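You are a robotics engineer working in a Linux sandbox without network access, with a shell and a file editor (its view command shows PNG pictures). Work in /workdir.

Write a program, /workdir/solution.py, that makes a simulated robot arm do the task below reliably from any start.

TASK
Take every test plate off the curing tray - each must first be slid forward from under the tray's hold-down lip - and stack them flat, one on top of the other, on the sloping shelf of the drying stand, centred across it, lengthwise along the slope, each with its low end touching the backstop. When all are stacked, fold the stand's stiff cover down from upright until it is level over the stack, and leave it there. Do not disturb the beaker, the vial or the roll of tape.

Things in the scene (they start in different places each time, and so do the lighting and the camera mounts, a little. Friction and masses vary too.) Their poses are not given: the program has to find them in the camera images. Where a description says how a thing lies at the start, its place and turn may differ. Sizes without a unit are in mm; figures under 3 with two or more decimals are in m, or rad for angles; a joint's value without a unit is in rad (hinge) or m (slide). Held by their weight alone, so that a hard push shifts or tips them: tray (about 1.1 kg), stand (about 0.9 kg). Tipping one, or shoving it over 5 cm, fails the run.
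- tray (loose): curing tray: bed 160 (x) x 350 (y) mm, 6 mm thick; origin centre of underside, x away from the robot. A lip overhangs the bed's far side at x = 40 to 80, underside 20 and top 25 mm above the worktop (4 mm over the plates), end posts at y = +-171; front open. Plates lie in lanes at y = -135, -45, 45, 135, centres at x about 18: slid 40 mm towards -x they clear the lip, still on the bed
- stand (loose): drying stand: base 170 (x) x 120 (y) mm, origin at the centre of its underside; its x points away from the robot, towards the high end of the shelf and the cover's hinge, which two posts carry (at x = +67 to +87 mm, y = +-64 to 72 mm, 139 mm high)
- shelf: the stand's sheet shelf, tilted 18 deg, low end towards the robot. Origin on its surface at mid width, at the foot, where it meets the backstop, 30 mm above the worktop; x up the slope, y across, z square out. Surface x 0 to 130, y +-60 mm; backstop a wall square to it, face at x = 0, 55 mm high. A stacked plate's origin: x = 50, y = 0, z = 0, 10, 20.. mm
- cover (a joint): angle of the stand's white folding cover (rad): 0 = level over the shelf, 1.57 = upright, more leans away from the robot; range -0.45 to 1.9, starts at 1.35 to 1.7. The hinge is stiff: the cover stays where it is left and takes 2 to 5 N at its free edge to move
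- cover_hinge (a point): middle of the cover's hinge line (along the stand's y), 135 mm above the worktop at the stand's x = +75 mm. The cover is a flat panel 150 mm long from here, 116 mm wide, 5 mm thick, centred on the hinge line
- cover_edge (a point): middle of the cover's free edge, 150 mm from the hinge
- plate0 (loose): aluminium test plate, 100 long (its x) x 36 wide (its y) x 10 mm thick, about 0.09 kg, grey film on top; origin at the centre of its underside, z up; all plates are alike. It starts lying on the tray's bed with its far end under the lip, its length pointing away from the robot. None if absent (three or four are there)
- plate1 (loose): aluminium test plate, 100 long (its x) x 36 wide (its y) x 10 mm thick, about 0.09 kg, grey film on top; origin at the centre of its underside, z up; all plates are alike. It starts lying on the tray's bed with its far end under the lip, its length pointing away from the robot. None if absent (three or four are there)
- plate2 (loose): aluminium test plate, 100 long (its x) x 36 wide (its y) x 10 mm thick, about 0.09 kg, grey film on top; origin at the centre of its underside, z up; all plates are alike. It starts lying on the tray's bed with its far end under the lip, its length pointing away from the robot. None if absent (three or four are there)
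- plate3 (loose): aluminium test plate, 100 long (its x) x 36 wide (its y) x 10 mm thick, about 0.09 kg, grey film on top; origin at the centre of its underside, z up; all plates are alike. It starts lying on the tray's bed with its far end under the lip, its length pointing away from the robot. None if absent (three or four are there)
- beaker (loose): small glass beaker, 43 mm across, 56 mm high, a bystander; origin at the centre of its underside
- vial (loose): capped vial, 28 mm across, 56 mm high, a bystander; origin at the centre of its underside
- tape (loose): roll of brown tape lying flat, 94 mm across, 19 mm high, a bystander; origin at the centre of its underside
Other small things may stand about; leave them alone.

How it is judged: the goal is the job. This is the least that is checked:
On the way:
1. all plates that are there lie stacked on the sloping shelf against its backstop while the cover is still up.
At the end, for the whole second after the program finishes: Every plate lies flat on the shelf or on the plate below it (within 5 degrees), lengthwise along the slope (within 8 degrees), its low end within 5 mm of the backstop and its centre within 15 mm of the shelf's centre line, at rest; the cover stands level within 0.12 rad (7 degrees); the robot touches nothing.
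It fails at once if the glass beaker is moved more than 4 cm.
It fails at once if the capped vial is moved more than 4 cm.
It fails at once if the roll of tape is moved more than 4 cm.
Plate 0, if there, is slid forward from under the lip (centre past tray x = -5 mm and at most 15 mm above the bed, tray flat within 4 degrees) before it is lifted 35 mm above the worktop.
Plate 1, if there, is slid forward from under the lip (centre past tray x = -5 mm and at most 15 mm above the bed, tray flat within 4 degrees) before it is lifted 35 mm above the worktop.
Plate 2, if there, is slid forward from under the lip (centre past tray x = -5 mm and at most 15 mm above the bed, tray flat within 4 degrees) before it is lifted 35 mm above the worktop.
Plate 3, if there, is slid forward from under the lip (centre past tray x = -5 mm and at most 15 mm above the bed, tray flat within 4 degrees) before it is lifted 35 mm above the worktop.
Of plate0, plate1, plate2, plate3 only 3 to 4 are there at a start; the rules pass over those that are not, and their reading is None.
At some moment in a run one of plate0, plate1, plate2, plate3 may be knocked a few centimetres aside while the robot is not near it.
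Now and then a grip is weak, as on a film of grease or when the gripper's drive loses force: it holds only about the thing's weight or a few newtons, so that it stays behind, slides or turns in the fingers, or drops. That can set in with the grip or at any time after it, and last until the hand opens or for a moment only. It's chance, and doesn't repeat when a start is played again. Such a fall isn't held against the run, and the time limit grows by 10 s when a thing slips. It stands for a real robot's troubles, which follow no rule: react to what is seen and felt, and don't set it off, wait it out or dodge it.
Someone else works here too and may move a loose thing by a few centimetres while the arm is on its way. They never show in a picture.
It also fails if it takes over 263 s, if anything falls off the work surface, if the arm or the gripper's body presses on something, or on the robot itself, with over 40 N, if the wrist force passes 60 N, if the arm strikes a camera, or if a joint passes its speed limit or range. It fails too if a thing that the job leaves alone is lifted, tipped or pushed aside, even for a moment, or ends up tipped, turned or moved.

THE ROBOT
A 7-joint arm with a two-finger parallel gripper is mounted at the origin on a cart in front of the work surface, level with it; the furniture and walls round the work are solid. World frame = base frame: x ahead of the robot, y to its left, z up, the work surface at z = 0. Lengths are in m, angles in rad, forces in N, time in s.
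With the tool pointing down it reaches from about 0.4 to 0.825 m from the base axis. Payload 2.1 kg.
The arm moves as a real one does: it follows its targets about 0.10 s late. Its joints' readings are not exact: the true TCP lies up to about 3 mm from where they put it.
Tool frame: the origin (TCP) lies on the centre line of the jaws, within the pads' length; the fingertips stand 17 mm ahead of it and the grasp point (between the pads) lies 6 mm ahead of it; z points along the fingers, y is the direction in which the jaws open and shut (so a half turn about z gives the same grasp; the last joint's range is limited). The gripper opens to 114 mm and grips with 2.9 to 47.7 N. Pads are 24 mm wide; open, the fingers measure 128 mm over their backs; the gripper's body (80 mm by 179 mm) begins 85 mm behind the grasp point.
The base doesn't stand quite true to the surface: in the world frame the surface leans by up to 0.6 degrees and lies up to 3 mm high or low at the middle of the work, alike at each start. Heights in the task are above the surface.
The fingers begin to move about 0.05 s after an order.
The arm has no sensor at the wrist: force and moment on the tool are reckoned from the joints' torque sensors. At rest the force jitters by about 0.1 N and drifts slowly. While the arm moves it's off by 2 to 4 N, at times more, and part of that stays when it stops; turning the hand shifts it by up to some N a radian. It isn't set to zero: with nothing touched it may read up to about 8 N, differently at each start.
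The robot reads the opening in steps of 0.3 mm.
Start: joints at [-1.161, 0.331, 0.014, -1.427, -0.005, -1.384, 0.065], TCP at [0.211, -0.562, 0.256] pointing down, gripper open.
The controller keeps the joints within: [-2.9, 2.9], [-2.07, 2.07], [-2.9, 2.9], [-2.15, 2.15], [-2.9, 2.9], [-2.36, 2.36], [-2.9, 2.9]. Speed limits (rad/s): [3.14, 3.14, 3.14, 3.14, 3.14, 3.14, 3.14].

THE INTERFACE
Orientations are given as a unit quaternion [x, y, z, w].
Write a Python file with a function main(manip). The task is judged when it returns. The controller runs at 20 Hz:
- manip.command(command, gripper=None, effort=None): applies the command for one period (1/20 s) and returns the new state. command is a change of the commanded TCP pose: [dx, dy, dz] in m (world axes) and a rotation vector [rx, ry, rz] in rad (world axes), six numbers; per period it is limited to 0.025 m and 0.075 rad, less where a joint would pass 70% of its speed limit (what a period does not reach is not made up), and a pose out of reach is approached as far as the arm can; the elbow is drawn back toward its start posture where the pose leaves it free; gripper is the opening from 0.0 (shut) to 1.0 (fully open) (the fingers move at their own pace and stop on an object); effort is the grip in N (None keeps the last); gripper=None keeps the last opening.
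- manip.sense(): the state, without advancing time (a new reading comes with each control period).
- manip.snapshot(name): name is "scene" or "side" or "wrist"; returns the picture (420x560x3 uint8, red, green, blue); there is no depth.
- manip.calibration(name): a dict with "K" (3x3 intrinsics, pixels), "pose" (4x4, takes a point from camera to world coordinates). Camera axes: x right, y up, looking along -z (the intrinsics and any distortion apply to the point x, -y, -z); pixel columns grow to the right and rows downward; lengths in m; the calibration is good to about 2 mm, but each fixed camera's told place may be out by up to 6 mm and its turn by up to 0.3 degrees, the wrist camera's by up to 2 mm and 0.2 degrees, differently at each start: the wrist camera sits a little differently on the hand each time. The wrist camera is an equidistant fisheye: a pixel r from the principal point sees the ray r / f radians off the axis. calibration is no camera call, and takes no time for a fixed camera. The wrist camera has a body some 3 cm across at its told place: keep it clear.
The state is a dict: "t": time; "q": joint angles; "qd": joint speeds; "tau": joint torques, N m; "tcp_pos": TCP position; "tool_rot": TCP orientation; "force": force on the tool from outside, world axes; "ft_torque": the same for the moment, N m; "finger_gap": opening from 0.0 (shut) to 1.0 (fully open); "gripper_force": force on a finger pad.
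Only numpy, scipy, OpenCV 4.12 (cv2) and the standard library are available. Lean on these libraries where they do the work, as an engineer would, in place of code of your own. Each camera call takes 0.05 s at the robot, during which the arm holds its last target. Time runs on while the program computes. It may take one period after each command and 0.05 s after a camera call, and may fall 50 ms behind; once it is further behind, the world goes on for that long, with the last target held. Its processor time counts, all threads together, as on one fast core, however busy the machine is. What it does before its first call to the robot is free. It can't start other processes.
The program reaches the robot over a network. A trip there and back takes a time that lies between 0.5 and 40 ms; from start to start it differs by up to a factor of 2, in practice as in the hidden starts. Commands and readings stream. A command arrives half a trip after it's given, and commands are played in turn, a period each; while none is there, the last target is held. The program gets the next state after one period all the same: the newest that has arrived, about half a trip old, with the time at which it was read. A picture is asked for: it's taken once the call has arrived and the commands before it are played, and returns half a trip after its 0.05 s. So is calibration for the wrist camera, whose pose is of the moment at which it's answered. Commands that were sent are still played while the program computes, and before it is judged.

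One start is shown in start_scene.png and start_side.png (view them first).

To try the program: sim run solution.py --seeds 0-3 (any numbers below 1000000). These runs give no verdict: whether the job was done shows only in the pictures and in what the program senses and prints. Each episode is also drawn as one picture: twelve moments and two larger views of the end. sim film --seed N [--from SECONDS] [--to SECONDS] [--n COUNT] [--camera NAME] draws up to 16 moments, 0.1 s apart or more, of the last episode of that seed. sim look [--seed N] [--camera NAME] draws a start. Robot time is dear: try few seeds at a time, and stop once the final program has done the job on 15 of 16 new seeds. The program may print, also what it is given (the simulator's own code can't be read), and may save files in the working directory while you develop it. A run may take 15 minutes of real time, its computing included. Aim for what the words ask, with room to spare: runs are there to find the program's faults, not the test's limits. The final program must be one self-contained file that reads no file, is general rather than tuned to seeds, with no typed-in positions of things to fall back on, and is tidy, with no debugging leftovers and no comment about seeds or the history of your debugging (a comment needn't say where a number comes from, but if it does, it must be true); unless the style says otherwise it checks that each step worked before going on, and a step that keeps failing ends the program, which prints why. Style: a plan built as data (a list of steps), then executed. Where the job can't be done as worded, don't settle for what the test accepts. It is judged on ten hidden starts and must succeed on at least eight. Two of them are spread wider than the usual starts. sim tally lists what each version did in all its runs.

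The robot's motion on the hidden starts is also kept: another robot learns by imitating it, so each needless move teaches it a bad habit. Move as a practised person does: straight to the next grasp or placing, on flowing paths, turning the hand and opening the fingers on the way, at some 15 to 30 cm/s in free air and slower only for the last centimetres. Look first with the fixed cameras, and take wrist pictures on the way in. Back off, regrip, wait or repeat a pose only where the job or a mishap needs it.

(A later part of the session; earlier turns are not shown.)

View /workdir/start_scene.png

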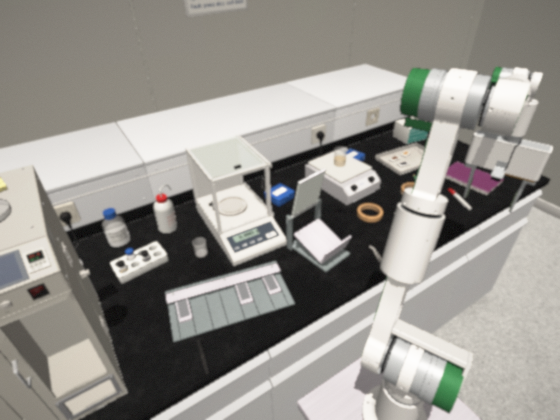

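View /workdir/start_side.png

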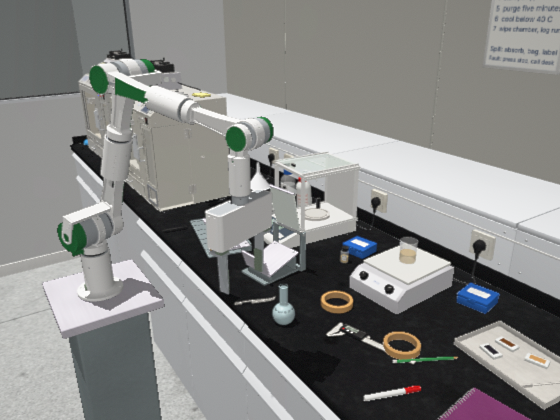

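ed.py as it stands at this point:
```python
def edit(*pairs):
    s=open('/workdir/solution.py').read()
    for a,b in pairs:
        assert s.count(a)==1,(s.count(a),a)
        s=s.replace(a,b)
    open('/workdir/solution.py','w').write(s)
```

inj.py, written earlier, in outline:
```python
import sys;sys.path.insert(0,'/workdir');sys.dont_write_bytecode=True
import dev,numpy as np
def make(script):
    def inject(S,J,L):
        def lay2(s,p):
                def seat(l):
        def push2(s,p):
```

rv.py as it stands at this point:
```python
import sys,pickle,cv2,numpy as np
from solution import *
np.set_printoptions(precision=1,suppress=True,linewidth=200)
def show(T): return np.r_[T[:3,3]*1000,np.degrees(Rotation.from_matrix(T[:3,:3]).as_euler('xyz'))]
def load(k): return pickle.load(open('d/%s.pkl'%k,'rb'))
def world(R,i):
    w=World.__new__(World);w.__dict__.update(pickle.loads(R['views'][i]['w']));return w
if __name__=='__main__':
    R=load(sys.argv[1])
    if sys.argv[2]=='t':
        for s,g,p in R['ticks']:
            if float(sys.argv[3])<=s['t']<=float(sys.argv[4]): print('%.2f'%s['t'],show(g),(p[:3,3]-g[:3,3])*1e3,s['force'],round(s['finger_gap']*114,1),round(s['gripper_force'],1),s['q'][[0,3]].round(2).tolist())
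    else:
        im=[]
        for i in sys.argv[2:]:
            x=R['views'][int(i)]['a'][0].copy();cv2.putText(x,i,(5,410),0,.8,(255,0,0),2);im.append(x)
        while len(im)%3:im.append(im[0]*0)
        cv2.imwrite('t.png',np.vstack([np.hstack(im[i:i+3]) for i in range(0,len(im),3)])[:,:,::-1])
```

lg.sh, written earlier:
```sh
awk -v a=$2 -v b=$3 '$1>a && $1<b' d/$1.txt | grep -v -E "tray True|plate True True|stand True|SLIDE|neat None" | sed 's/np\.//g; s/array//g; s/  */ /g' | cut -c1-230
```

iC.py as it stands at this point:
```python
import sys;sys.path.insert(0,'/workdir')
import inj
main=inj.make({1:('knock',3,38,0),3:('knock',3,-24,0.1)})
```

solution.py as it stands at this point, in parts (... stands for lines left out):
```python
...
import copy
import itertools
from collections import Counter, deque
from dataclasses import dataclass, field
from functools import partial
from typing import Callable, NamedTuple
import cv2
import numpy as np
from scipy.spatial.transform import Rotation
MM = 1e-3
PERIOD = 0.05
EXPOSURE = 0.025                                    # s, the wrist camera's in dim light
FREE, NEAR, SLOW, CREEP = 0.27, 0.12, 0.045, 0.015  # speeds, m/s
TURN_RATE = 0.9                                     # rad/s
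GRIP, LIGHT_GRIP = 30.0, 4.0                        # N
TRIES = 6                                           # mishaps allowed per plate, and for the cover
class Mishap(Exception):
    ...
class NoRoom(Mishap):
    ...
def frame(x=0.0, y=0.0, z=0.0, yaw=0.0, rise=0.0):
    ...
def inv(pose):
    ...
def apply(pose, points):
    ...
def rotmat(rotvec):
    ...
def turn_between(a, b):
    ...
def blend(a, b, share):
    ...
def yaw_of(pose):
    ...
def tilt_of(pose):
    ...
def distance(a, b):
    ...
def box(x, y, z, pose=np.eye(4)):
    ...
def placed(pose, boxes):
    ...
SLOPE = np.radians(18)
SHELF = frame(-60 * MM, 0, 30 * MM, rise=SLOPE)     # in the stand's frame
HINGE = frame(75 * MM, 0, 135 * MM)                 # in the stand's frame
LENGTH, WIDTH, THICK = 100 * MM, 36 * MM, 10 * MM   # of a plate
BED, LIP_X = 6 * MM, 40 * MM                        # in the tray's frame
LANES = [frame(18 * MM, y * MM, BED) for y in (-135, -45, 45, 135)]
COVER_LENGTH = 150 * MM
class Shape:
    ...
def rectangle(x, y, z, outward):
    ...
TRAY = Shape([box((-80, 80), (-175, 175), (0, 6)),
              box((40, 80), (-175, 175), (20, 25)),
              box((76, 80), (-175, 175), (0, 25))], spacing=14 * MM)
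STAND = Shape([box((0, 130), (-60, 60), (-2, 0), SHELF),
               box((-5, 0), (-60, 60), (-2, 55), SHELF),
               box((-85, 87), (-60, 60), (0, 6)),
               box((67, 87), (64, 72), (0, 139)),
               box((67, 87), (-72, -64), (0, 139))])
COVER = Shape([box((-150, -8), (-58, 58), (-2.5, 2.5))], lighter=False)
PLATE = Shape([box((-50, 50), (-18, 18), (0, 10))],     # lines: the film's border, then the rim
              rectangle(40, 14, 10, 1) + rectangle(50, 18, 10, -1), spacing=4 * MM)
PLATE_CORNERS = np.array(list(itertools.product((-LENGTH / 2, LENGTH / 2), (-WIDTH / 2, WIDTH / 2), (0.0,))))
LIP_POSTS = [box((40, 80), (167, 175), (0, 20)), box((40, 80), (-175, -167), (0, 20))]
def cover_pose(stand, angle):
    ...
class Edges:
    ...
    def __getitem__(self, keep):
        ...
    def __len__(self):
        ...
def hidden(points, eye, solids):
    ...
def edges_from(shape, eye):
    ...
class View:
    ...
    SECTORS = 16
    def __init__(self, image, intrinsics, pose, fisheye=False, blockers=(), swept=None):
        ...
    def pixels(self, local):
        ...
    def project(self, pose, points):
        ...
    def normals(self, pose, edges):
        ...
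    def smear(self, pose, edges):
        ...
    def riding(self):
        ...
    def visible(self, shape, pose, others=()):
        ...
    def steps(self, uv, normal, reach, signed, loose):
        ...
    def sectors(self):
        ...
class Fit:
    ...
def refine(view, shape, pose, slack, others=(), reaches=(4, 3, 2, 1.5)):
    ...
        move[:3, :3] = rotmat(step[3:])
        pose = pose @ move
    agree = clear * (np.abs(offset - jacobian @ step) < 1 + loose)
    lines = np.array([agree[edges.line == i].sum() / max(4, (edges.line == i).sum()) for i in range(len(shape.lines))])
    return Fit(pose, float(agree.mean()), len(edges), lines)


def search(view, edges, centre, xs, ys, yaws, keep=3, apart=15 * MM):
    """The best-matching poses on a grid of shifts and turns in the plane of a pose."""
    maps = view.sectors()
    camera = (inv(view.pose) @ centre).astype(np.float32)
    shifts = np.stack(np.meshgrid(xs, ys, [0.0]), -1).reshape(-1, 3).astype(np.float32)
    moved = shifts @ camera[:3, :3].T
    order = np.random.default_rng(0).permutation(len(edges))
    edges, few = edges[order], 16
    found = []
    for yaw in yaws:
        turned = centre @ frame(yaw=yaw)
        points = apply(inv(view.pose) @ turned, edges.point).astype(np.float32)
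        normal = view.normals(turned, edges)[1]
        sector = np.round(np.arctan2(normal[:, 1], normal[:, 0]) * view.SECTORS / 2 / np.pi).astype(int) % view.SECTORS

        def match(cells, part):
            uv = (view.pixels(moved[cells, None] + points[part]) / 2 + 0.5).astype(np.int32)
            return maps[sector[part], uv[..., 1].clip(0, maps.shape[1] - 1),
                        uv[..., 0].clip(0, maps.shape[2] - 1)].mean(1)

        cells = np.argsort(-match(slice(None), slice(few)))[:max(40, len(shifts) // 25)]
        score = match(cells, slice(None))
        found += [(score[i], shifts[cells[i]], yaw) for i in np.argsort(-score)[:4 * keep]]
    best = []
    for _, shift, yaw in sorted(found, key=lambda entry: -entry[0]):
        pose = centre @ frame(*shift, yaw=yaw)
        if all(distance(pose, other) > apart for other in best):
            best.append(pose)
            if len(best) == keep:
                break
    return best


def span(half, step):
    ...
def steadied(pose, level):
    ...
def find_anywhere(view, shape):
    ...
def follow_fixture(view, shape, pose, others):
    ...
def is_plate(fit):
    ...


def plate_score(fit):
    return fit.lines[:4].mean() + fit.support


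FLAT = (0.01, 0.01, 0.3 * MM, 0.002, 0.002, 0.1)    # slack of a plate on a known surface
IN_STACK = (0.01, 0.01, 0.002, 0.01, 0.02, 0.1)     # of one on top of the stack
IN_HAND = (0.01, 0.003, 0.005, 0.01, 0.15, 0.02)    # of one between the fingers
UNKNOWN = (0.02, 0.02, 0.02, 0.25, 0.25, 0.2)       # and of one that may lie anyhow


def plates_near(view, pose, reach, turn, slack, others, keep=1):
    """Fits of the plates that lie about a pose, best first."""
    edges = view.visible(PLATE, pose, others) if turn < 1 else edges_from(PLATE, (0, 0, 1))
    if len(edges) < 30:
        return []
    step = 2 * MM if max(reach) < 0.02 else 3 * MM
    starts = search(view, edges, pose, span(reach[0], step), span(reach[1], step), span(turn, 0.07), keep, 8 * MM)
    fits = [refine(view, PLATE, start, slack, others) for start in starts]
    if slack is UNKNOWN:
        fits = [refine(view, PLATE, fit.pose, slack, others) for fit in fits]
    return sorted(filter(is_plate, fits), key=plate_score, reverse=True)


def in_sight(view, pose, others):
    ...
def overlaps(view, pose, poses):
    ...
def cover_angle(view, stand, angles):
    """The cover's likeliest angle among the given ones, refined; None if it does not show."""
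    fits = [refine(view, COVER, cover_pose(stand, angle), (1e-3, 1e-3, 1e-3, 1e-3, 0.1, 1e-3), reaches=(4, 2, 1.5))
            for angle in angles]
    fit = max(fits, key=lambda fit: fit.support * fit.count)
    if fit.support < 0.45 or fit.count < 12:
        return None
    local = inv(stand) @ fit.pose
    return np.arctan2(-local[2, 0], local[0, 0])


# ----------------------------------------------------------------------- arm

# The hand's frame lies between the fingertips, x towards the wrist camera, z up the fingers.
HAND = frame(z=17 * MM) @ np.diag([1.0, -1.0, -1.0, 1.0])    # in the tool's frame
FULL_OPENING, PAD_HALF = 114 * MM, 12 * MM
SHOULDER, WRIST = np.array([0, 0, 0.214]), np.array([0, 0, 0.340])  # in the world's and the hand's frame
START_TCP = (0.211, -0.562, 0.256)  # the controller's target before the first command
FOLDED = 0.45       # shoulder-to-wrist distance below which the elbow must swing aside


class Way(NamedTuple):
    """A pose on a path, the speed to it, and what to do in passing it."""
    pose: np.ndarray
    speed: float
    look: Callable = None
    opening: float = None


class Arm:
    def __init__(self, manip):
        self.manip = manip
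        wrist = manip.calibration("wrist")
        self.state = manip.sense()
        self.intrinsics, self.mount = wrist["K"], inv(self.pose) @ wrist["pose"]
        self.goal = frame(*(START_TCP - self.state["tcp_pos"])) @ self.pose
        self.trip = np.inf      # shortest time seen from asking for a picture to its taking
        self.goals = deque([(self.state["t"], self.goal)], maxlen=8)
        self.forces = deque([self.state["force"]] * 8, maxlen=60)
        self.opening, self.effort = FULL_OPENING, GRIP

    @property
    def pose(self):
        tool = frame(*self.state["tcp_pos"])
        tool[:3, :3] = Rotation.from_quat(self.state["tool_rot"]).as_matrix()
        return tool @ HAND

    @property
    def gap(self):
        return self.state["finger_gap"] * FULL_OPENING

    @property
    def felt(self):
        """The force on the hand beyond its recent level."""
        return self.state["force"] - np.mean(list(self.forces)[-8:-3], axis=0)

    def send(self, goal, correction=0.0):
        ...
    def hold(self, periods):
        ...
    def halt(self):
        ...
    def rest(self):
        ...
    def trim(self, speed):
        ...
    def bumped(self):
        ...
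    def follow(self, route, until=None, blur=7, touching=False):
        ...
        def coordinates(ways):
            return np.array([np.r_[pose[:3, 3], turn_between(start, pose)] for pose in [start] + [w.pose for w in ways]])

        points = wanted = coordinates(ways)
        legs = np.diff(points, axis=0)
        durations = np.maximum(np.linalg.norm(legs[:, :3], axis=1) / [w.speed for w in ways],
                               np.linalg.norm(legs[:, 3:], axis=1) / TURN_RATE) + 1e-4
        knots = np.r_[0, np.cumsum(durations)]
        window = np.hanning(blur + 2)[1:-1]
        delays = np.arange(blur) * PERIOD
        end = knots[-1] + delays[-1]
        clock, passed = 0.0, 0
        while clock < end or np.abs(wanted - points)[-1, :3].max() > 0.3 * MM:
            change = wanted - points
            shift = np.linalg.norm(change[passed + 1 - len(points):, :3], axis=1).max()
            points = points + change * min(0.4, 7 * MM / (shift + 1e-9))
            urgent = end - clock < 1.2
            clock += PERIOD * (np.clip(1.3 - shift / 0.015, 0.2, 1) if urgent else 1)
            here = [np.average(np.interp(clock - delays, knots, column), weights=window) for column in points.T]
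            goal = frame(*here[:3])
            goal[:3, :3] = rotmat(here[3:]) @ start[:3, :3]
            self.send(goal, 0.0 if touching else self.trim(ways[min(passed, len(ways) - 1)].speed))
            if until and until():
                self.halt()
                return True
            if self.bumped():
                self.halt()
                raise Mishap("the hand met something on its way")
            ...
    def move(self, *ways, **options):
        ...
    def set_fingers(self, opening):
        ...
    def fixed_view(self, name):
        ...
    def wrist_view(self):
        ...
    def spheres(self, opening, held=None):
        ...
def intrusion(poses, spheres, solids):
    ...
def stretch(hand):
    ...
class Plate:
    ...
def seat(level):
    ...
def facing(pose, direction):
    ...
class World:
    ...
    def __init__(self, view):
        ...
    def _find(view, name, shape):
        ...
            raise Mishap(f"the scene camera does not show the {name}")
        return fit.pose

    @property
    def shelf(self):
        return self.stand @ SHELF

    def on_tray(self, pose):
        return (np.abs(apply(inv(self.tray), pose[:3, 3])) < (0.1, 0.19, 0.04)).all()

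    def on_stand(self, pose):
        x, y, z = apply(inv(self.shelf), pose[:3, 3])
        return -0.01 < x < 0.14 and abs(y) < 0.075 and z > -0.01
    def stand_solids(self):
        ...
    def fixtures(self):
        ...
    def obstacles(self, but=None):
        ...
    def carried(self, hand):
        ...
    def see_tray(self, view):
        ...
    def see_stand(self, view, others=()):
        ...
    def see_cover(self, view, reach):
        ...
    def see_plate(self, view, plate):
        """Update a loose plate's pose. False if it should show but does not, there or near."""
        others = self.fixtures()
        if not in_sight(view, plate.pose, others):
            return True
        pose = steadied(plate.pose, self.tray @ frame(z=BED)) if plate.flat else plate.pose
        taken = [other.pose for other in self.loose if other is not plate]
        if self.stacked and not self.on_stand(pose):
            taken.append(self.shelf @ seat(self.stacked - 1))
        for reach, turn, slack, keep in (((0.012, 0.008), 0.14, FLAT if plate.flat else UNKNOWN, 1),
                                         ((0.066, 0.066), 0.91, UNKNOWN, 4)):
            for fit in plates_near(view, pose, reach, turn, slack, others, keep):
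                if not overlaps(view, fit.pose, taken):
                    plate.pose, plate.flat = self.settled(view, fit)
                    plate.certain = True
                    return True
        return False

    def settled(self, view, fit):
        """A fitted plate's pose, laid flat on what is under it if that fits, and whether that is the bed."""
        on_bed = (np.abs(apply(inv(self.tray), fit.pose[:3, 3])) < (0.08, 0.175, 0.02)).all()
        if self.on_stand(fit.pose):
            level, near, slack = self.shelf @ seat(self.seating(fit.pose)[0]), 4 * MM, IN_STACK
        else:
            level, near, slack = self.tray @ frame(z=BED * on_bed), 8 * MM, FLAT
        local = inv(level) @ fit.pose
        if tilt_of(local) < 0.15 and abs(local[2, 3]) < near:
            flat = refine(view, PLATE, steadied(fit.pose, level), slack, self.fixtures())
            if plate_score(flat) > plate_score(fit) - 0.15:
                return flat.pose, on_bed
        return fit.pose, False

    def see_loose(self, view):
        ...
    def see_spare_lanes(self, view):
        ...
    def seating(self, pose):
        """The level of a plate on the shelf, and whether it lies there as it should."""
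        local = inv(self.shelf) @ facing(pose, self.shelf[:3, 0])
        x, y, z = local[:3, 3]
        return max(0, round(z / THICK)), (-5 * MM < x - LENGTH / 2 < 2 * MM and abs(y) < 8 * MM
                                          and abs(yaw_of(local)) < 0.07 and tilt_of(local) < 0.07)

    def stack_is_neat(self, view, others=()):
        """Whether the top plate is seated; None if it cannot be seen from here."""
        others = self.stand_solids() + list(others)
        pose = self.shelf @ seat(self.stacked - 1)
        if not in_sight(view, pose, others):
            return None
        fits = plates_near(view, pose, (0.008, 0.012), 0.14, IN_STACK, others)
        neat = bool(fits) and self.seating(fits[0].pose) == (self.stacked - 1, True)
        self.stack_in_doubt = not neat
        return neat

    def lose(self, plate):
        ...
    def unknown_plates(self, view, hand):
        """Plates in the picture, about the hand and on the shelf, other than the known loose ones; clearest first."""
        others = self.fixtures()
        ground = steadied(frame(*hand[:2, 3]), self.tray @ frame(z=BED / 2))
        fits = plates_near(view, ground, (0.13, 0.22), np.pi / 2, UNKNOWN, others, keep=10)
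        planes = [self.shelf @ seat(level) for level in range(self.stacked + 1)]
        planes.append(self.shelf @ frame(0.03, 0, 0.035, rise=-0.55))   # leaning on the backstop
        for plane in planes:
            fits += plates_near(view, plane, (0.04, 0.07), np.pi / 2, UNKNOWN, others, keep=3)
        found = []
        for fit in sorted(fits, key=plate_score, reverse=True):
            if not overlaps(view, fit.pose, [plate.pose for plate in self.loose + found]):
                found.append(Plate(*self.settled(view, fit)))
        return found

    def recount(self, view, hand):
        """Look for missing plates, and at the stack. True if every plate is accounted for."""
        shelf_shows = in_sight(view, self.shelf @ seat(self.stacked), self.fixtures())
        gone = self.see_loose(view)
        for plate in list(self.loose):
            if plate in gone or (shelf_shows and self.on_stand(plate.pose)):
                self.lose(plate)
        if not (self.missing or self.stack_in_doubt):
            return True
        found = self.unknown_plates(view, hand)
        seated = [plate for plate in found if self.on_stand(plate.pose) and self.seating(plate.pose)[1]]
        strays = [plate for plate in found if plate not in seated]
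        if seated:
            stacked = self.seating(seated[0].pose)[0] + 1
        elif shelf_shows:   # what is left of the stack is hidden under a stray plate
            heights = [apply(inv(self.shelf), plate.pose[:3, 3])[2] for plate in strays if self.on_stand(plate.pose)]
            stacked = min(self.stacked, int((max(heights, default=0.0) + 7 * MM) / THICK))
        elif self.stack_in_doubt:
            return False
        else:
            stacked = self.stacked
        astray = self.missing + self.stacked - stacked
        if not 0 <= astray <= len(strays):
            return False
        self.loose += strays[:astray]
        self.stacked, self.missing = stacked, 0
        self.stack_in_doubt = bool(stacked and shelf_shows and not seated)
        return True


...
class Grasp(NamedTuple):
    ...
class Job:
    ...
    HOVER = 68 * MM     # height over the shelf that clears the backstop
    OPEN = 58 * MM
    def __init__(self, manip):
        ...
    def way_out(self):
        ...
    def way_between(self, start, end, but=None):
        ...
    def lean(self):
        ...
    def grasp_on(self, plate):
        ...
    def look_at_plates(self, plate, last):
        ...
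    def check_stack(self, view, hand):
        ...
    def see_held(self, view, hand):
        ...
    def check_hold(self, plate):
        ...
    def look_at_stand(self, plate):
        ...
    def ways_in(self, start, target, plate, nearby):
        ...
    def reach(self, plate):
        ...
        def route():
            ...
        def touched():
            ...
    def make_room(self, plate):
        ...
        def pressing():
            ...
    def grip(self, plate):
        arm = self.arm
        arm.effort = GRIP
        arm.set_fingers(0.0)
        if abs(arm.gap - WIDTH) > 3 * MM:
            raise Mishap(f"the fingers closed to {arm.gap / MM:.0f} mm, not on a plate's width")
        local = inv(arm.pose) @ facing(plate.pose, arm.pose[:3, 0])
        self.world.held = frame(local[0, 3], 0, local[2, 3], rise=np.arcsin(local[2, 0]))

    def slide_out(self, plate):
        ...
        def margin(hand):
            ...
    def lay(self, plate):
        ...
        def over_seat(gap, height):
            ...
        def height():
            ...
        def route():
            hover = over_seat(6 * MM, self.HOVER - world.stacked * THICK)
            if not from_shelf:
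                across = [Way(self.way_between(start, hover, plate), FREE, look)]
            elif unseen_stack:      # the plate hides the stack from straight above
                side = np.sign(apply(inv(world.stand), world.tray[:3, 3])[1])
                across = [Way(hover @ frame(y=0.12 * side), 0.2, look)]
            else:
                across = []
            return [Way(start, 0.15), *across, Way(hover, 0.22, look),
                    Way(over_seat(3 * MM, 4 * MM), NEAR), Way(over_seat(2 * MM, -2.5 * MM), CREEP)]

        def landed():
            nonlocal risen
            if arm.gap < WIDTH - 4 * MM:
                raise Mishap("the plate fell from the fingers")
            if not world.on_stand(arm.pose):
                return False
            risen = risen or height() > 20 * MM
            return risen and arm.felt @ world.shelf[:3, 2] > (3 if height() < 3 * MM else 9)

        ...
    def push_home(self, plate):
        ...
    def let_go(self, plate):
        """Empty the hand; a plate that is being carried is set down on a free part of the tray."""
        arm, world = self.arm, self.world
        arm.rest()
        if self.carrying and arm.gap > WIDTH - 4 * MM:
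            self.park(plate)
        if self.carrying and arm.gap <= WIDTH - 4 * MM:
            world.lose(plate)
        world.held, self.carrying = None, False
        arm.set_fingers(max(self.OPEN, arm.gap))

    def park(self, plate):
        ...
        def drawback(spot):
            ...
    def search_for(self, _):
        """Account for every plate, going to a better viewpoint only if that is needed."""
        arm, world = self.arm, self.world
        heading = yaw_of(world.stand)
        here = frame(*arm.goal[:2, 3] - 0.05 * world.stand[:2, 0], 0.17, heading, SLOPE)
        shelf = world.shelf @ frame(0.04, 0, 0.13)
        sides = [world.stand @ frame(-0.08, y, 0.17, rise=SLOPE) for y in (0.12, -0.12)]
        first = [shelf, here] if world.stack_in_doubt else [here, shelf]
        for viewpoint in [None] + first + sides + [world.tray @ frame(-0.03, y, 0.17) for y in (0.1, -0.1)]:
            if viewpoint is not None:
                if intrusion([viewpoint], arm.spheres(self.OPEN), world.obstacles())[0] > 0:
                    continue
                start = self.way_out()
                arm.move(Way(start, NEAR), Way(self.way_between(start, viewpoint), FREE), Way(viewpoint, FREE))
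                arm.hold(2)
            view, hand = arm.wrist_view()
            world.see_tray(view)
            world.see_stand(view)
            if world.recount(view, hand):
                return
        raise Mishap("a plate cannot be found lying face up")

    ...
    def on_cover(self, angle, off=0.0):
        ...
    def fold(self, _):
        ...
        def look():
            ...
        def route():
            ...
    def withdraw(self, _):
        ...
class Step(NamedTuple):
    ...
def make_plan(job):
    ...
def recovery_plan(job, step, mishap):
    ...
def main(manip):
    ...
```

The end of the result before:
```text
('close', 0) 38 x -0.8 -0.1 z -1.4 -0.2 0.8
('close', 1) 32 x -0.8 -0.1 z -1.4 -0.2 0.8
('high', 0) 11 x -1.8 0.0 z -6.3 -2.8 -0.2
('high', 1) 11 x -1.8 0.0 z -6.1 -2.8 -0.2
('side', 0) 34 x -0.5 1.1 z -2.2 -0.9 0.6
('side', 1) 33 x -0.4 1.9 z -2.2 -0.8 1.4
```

```bash
cd /workdir; python3 - <<'E'
from ed import edit
edit(
("IN_STACK = (0.01, 0.01, 0.002, 0.01, 0.02, 0.1)     # of one on top of the stack","ON_SHELF = (0.01, 0.01, 0.02, 0.003, 0.003, 0.1)    # of one lying square on the shelf, at any level"),
("0.14, IN_STACK, others)","0.14, ON_SHELF, others)"),
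("return max(0, round(z / THICK)), (","level = max(0, round((z + 2 * MM) / THICK))     # from afar, plates seem a little low\n        return level, ("),
("LENGTH / 2 < 2 * MM and abs(y) < 8 * MM\n                                          and abs(yaw_of(local)) < 0.07 and tilt_of(local) < 0.07)",
 "LENGTH / 2 < 2.5 * MM and abs(y) < 8 * MM\n                       and abs(yaw_of(local)) < 0.07 and tilt_of(local) < 0.07)"),
('''        if self.on_stand(fit.pose):
            level, near, slack = self.shelf @ seat(self.seating(fit.pose)[0]), 4 * MM, IN_STACK
        else:
            level, near, slack = self.tray @ frame(z=BED * on_bed), 8 * MM, FLAT
        local = inv(level) @ fit.pose
        if tilt_of(local) < 0.15 and abs(local[2, 3]) < near:
''','''        if self.on_stand(fit.pose):
            level, slack = self.shelf @ seat(self.seating(fit.pose)[0]), ON_SHELF
        else:
            level, slack = self.tray @ frame(z=BED * on_bed), FLAT
        local = inv(level) @ fit.pose
        if tilt_of(local) < 0.15 and abs(local[2, 3]) < 9 * MM:
'''),
("span(turn, 0.07), keep, 8 * MM)","span(turn, 0.07), keep)"),
("keep=3, apart=15 * MM):","keep):"),
("> apart for other","> 15 * MM for other"),
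("[:max(40, len(shifts) // 25)]","[:max(40 * keep, len(shifts) // 25)]"),
("[:4 * keep]]","[:10 * keep]]"),
("UNKNOWN, others, keep=3)","UNKNOWN, others, keep=4)"),
('''            return True
        found = self.unknown''','''            return True
        if self.stack_in_doubt and not shelf_shows:
            return False
        found = self.unknown'''),
('''        elif self.stack_in_doubt:
            return False
''',''),
('''        shelf = world.shelf @ frame(0.04, 0, 0.13)
        sides = [world.stand @ frame(-0.08, y, 0.17, rise=SLOPE) for y in (0.12, -0.12)]
        first = [shelf, here] if world.stack_in_doubt else [here, shelf]
        for viewpoint in [None] + first + sides + [world.tray @ frame(-0.03, y, 0.17) for y in (0.1, -0.1)]:
''','''        shelf = world.shelf @ frame(0.03, 0, 0.1)
        wide = [world.stand @ frame(x, y * world.tray_side, 0.18, rise=SLOPE) for x, y in ((-0.1, 0.0), (-0.08, 0.12))]
        near = [shelf] if world.stack_in_doubt else [here, shelf]
        for viewpoint in [None] + near + wide + [world.tray @ frame(-0.06, 0, 0.18)]:
'''),
('''                side = np.sign(apply(inv(world.stand), world.tray[:3, 3])[1])
                across = [Way(hover @ frame(y=0.12 * side), 0.2, look)]''','''                across = [Way(hover @ frame(y=0.12 * world.tray_side), 0.2, look)]'''),
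('''    def on_tray(self, pose):''','''    @property
    def tray_side(self):
        """1 if the tray is to the stand's left, else -1."""
        return np.sign(apply(inv(self.stand), self.tray[:3, 3])[1])

    def on_tray(self, pose):'''),
('''            if arm.gap < WIDTH - 4 * MM:
                raise''','''            if not arm.has_plate:
                arm.halt()
                raise'''),
('''    @property
    def felt(self):''','''    @property
    def has_plate(self):
        return abs(self.gap - WIDTH) < 3 * MM

    @property
    def felt(self):'''),
("if abs(arm.gap - WIDTH) > 3 * MM:","if not arm.has_plate:"),
('''        arm.rest()
        if self.carrying and arm.gap > WIDTH - 4 * MM:
            self.park(plate)
        if self.carrying and arm.gap <= WIDTH - 4 * MM:
            world.lose(plate)
        world.held, self.carrying = None, False
        arm.set_fingers(max(self.OPEN, arm.gap))
''','''        if self.carrying and arm.has_plate:
            arm.rest()
            if arm.has_plate:
                self.park(plate)
        if self.carrying and not arm.has_plate:
            world.lose(plate)
        world.held, self.carrying = None, False
        arm.opening = self.OPEN
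        arm.rest()
        arm.set_fingers(self.OPEN)
'''),
)
s=open('solution.py').read()
s=s.replace("return abs(self.gap - WIDTH) < 3 * MM","return WIDTH - 3 * MM < self.gap < WIDTH + 5 * MM")
open('solution.py','w').write(s)
E
mk(){ printf "import sys;sys.path.insert(0,'/workdir')\nimport inj\nmain=inj.make($2)\n" > $1.py; }
mk iC "{1:('knock',3,-25,0.05)}";mk iD "{0:('drop',85),2:('knock',3,27,-0.1)}"; sim run iC.py --seeds 11 | grep -v drawn; sim run iD.py --seeds 8 | grep -v drawn
```

```text
seed 11: ran (61.63 s, 3.79 s of it while the program computed)
  peaks (forces smoothed over 0.04 s; joint_speed as a share of its limit): {'wrist_N': 9.75, 'joint_speed': 0.38}; upsets: ['plate2 knocked at 27.6 s']
  printed:
    INJECT 1 ('knock', 3, -25, 0.05)
    23.2 s, lay: the stack has been disturbed.
    30.7 s, reach: there is no room for a finger beside the plate.
    Done: 4 plates stacked, cover at -0.02 rad.
    r2508
1 run
seed 8: ran (79.3 s, 7.23 s of it while the program computed)
  peaks (forces smoothed over 0.04 s; joint_speed as a share of its limit): {'wrist_N': 10.32, 'joint_speed': 0.68}; upsets: ['stand was moved 16 mm at 6.3 s', 'plate3 knocked at 15.1 s']
  printed:
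    INJECT 0 ('drop', 85)
    6.8 s, lay: the plate fell from the fingers.
    17.5 s, slide_out: the plate has slipped in the fingers.
    INJECT 2 ('knock', 3, 27, -0.1)
    37.4 s, lay: the stack has been disturbed.
    50.5 s, push_home: the plate is not seated against the backstop.
    54.4 s, lay: the plate fell from the fingers.
    57.4 s, reach: there is no room for a finger beside the plate.
    Done: 4 plates stacked, cover at -0.00 rad.
    r2534
1 run
```

```bash
cd /workdir; sh lg.sh r2508 27 40 | grep -v -E "held|neat True"; echo;  sh lg.sh r2534 6.5 20;  sh lg.sh r2534 40 80 | grep -v -E "held|neat True";python3 rv.py r2534 $(awk '$2=="view" && ($1>42 && $1<70 || $1>16&&$1<19){print $3}' d/r2534.txt | head -18)
```

View /workdir/t.png

```text
28.23 view 18
28.23 seating (0, False_) [ 49.4 -40.1 -2.4 -4.6 1. -0.4]
28.23 seating (0, False_) [49.1 1.3 -3.2 4.1 2.3 -0.3]
28.23 seating (0, False_) [ 49.9 -39. -0.5 -0. -0. -0.3]
28.23 seating (0, True_) [49.5 0.7 -2.1 0. 0. -0.2]
28.23 seating (0, True_) [49.5 0.7 -2.1 0. 0. -0.2]
28.23 recount True 1 0 False [([513.5, 70.7, 4.4, 0. , 0. , -7.6]), ([540.5, 324.5, 4.4, 0. , 0. , -8.4]), ([ 479.2, -226.7, 42.5, 0.1, -17.9, -10.4])] 779
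28.23 REACH
28.23 grasp [0. 0. 5.5 0. 0. 0. ] (0.058, True_, float64(108.44188601766012)) 7
29.38 view 19
29.38 seating (0, False_) [ 49.2 -40.3 -3.6 -4.3 0.4 -0.4]
29.38 plate True False [ 29.7 -419.7 43.9 0.1 -17.9 -2.8] 16
29.38 grasp [0. 0. 5.5 0. 0. 0. ] (0.058, True_, float64(144.64308497229553)) 11
29.88 view 20
29.88 seating (0, False_) [ 49.9 -38.6 -1.5 2.3 -1.1 -0.5]
29.88 plate True False [ 29.7 -418.7 42.3 -0.2 -18.2 -2.6] 16
29.88 grasp [-0. 0. 5.7 -0. 1.1 -0. ] (0.058, True_, float64(158.10528920238136)) 11
30.70 ## 30.7 s, reach: there is no room for a finger beside the plate.
30.70 MAKE_ROOM
33.55 LET_GO
33.95 SEARCH_FOR
34.02 view 21
34.02 tray False [506.7 192.2 -1.5 0. 0. -7.8] 0
34.02 seating (0, True_) [49.3 1.3 -2.6 0.4 1.8 0.1]
34.02 plate True False [ 31.1 -379. 43.4 -0.2 -18. -2.2] 79
34.02 seating (0, True_) [49.2 1.4 -2.8 0.5 2. 0.1]
34.02 seating (0, False_) [ 49.8 -53.2 -1.2 1.6 -0.2 -0.2]
34.02 seating (0, True_) [49.8 1. -1.2 -0. 0. -0.1]
34.02 seating (0, False_) [ 49.6 -53.5 -1.9 0. -0. -0.2]
34.02 seating (0, True_) [49.8 1. -1.2 -0. 0. -0.1]
34.02 recount True 1 0 False [([513.7, 69.6, 4.4, 0. , 0. , -7.5]), ([540.5, 324.5, 4.4, 0. , 0. , -8.4]), ([ 476.8, -241.2, 41.3, -0.1, -18. , -10.1])] 799
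34.02 REACH
34.02 grasp [ 0. 0. 3.7 -0. 1.1 -0. ] (0.048, False_, float64(6.487594182406285)) 11
35.52 view 22
35.52 seating (0, False_) [ 48.1 -53. -4.1 0.7 1.1 -0.5]
35.52 plate True False [ 29.3 -433.5 42.5 -0. -17.8 -2.3] 12
35.52 grasp [-0. -0. 3.5 0. 0. 0. ] (0.042, False_, int64(16)) 11
36.35 GRIP
36.55 gripped [ 0.6 0. -3.6 0. -0. 0. ]
36.55 LAY
37.46 view 23
38.56 landed [51.9 -0.3 7.6 -0. -0. -0. ] [-1.1 -0.9 0.8]
38.56 PUSH_HOME
39.27 view 24
39.27 seating (1, True_) [49.4 1.4 9. -0. -0. -0.2]
39.27 REACH
39.27 grasp [-4. -0. 3.7 -0. 1.1 0. ] (0.058, False_, int64(4)) 7

6.77 ## 6.8 s, lay: the plate fell from the fingers.
6.77 LET_GO
7.17 SEARCH_FOR
7.23 view 5
7.23 recount True 0 0 False [([437.2, 42.1, 1.1, 0. , 0. , -4.3]), ([440.2, 132.2, 1.1, 0. , 0. , -0.4]), ([448.1, 222.7, 1.1, 0. , 0. , -1.5]), ([ 482.6, -134.1, -4.9, -0. , 0.1, -19.9])] 607
7.23 REACH
7.23 grasp [0. 0. 3.5 0. 0. 0. ] (0.058, False_, int64(0)) 3
8.93 view 6
8.93 plate True False [ 73.5 -221.5 2.9 1.1 0.5 -17.1] 15
8.93 grasp [0. 0. 3.5 0. 0. 0. ] (0.058, False_, int64(0)) 4
9.68 GRIP
10.03 gripped [ 1.1 0. -2.5 0. -0.2 0. ]
10.03 LAY
11.00 view 7
11.00 held [ 0.9 0.2 -2.5 -0. -0.9 -0.2] 7
11.81 view 8
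11.81 held [ 0.7 0.1 -3.2 -0. -0.4 -0.4] 7
12.86 landed [52.2 -0.4 -0.9 -0. 0. -0. ] [-1.7 1. 4.3]
12.86 PUSH_HOME
13.62 view 9
13.62 seating (0, True_) [49.7 -1.5 -0.8 -0. -0. -0.1]
13.62 neat True 7
13.62 REACH
13.62 grasp [0. 0. 3.5 0. 0. 0. ] (0.058, False_, int64(0)) 4
14.83 view 10
14.83 plate True False [ -2.2 -45.8 5.4 0.1 -1.8 -2. ] 63
14.83 grasp [0. 0. 3.5 0. 0. 0. ] (0.058, False_, int64(0)) 3
15.78 view 11
15.78 grasp [ 0. -0. 3.5 0. 0. 0. ] (0.058, False_, int64(0)) 3
16.67 GRIP
17.02 gripped [-0.3 0. -3.6 0. -0. 0. ]
17.52 view 12
17.52 ## 17.5 s, slide_out: the plate has slipped in the fingers.
17.52 LET_GO
17.88 SEARCH_FOR
17.93 view 13
17.93 stand False [ 620. -195. -2.4 -0.2 -0.3 -4.6] 0
17.93 recount True 1 0 False [([417.8, 44.5, 5.4, 0.1, -0.2, -4.7]), ([443.3, 131.9, 5.7, 0. , -0.2, -0.8]), ([450.3, 248.6, 5.8, 0.1, -0.1, -28.7])] 31
17.93 REACH
17.93 grasp [ 0. -0. 3.5 0. 0. 0. ] (0.058, False_, int64(0)) 3
18.52 view 14
18.52 grasp [0. 0. 3.5 0. 0. 0. ] (0.058, False_, int64(0)) 3
19.33 GRIP
19.68 gripped [ 1. 0. -3.3 0. -0.1 0. ]
41.19 SEARCH_FOR
41.26 view 29
41.26 stand False [ 620.3 -194.2 -0.4 -0.1 -0.1 -4.6] 0
41.26 recount False 3 0 True [([403. , 137. , 6. , 0.1, -0.2, -3. ])] 12
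43.42 view 30
43.42 seating (1, False_) [49.1 -3.2 6.2 3.6 2.3 -0.2]
43.42 seating (1, True_) [49.6 -3.8 7.2 0. 0. -0.1]
43.42 seating (1, True_) [49.6 -3.8 7.2 0. 0. -0.1]
43.42 recount False 3 0 True [([393.5, 160.2, 6. , 0. , -0. , -3.1])] 795
44.98 view 31
44.98 seating (0, False_) [49.3 38. -3.5 -3.3 3.6 0.2]
44.98 seating (1, True_) [49.3 -3.7 6.2 0.2 3. -0.3]
44.98 seating (0, False_) [49.7 38.5 -2.4 -0. 0. -0. ]
44.98 seating (1, True_) [49.8 -3.6 7.7 0. 0. -0.1]
44.98 seating (1, True_) [49.8 -3.6 7.7 0. 0. -0.1]
44.98 recount True 2 0 False [([400.4, 136.3, 3.5, 0. , 0. , -3. ]), ([ 611.1, -155. , 42.1, -0.1, -18.1, -4.8])] 739
44.98 REACH
44.98 grasp [0. 0. 3.5 0. 0. 0. ] (0.058, True_, float64(177.9071849924444)) 12
46.22 view 32
46.22 seating (1, True_) [49.9 -3.4 7.1 1. 1.1 -0.5]
46.22 plate True False [ 196.3 -275.9 55.3 0. -18. -2.3] 71
46.22 grasp [-0. 0. 3.5 0. 0. 0. ] (0.058, False_, int64(0)) 4
47.05 view 33
47.05 seating (1, True_) [48.9 -3.7 7.1 0.3 1.7 -0.1]
47.05 plate True False [ 196. -276. 55.6 -0.2 -18.1 -1.7] 12
47.05 grasp [ 0. -0. 3.5 0. 0. 0. ] (0.058, False_, int64(0)) 4
47.85 GRIP
48.20 gripped [ 0.5 0. -2.6 0. -0.1 0. ]
48.20 LAY
48.87 view 34
49.82 landed [51.7 -0.2 17.4 0. 0. -0. ] [0.4 0.1 0.3]
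49.82 PUSH_HOME
50.52 view 35
50.52 seating (1, True_) [49.7 -0.4 8.9 0. -0. -0.1]
50.52 neat False 7
50.52 ## 50.5 s, push_home: the plate is not seated against the backstop.
50.52 LET_GO
50.88 SEARCH_FOR
50.93 view 36
50.93 tray False [422.5 89.3 -2.4 0. 0. -2.9] 2
50.93 seating (1, True_) [49.8 -0.2 9.4 1. -0.3 -0.1]
50.93 seating (0, False_) [ 53.7 38.7 0.3 1.6 -10.5 -0.2]
50.93 seating (1, True_) [49.7 -0.4 9. 0. -0. -0.1]
50.93 seating (0, False_) [ 53.7 38.7 0.3 1.6 -10.5 -0.2]
50.93 seating (1, True_) [49.7 -0.4 9. 0. -0. -0.1]
50.93 recount True 2 0 False [([400.4, 136.3, 3.5, 0. , 0. , -3. ]), ([ 614.4, -154.6, 45.4, 1.7, -28.1, -5.1])] 703
50.93 REACH
50.93 grasp [-4. 0. 3.5 0. 0. 0. ] (0.058, True_, float64(201.57558995770285)) 11
52.60 view 37
52.60 seating (1, True_) [49.7 -0.5 7.3 1. 1. -0.1]
52.60 plate True False [ 196.3 -273.1 54.8 -0. -18. -1.9] 75
52.60 grasp [ 0. -0. 3.5 0. 0. 0. ] (0.058, False_, int64(0)) 3
53.67 GRIP
54.02 gripped [-1.1 0. -3.4 0. 0. 0. ]
54.02 LAY
54.42 ## 54.4 s, lay: the plate fell from the fingers.
54.42 LET_GO
54.92 SEARCH_FOR
54.99 view 38
54.99 tray False [422.5 89.3 -2.4 0. 0. -2.9] 2
54.99 seating (1, True_) [48.9 1.8 8.1 -0.2 2.1 -0.2]
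54.99 seating (0, False_) [61.6 40.9 0.6 16.4 -0.3 -0.3]
54.99 seating (1, True_) [49.6 2. 9.1 0. 0. -0.1]
54.99 seating (0, False_) [61.6 40.9 0.6 16.4 -0.3 -0.3]
54.99 seating (1, True_) [49.6 2. 9.1 0. 0. -0.1]
54.99 recount True 2 0 False [([400.4, 136.3, 3.5, 0. , 0. , -3. ]), ([ 621.9, -153.1, 48.2, 16.3, -18.5, -5. ])] 707
54.99 REACH
54.99 grasp [0. 0. 3.5 0. 0. 0. ] (0.058, True_, float64(210.5173466509328)) 7
56.55 view 39
56.55 seating (0, False_) [51.4 38.5 3. 1.8 -2.8 -0.7]
56.55 plate True False [ 200.5 -234.4 46.2 -0. -18.2 -2.1] 16
56.55 grasp [0. 0. 3.5 0. 0. 0. ] (0.058, True_, float64(168.34348307092716)) 11
57.42 ## 57.4 s, reach: there is no room for a finger beside the plate.
57.42 MAKE_ROOM
60.37 LET_GO
60.77 SEARCH_FOR
60.83 view 40
60.83 tray False [422.5 89.3 -2.4 0. 0. -2.9] 0
60.83 seating (0, False_) [50.2 49.7 -0.6 0.3 -0.3 0.5]
60.83 plate True False [ 201.4 -222.4 46.5 -0.2 -17.9 -1.4] 15
60.83 seating (0, False_) [50.2 49.7 -0.6 0.2 -0.3 0.5]
60.83 seating (1, True_) [50.1 1.7 9. -0.1 -0.9 0.4]
60.83 seating (0, False_) [50.1 49.7 -1. -0. -0. 0.5]
60.83 seating (1, True_) [49.9 1.7 8.8 -0. -0. 0.1]
60.83 seating (1, True_) [49.9 1.7 8.8 -0. -0. 0.1]
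60.83 recount True 2 0 False [([400.4, 136.3, 3.5, 0. , 0. , -3. ]), ([ 612.2, -143.2, 44. , -0.2, -17.9, -4.3])] 806
60.83 REACH
60.83 grasp [0. 0. 3.5 0. 0. 0. ] (0.042, False_, float64(34.38129127196233)) 7
62.35 view 41
62.35 seating (0, False_) [50. 49.8 -0.8 0.6 -0.7 0.5]
62.35 plate True False [ 201.2 -222.4 46.4 -0.1 -17.8 -1.4] 16
62.35 grasp [ 0. -0. 3.5 0. 0. 0. ] (0.042, False_, float64(33.782026055112446)) 7
63.16 GRIP
63.36 gripped [-0.4 0. -3.7 0. 0. 0. ]
63.36 LAY
64.28 view 42
65.12 landed [52.2 -0.8 18.9 -0. -0. -0.1] [-3.7 0.6 5.4]
65.12 PUSH_HOME
65.89 view 43
65.89 seating (2, True_) [49.8 -2.1 18.9 0. -0. -0.3]
65.89 REACH
65.89 grasp [ 0. -0. 3.5 0. 0. 0. ] (0.058, False_, int64(0)) 4
67.35 view 44
67.35 grasp [0. 0. 3.5 0. 0. 0. ] (0.058, False_, int64(0)) 3
68.24 view 45
68.24 grasp [-0. 0. 3.5 0. 0. 0. ] (0.058, False_, int64(0)) 3
69.04 GRIP
69.39 gripped [ 0. 0. -3.4 0. 0. 0. ]
69.39 LAY
70.81 view 46
70.81 seating (2, True_) [50.3 -2.1 18.6 -0. -0. -0.2]
71.53 view 47
72.43 landed [51.6 -0.7 28.1 -0. 0. -0.1] [-3.3 0.2 7.6]
72.43 PUSH_HOME
73.14 view 48
73.14 seating (3, True_) [49.5 -1.8 29. 0. -0. -0.4]
73.14 FOLD
74.20 view 49
74.20 cover True 1.458 7
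74.20 seating (3, True_) [49. -1.9 26.9 0. 0. -0.1]
77.00 WITHDRAW
77.92 view 50
77.92 cover True -0.002 19
77.92 ## Done: 4 plates stacked, cover at -0.00 rad.
```

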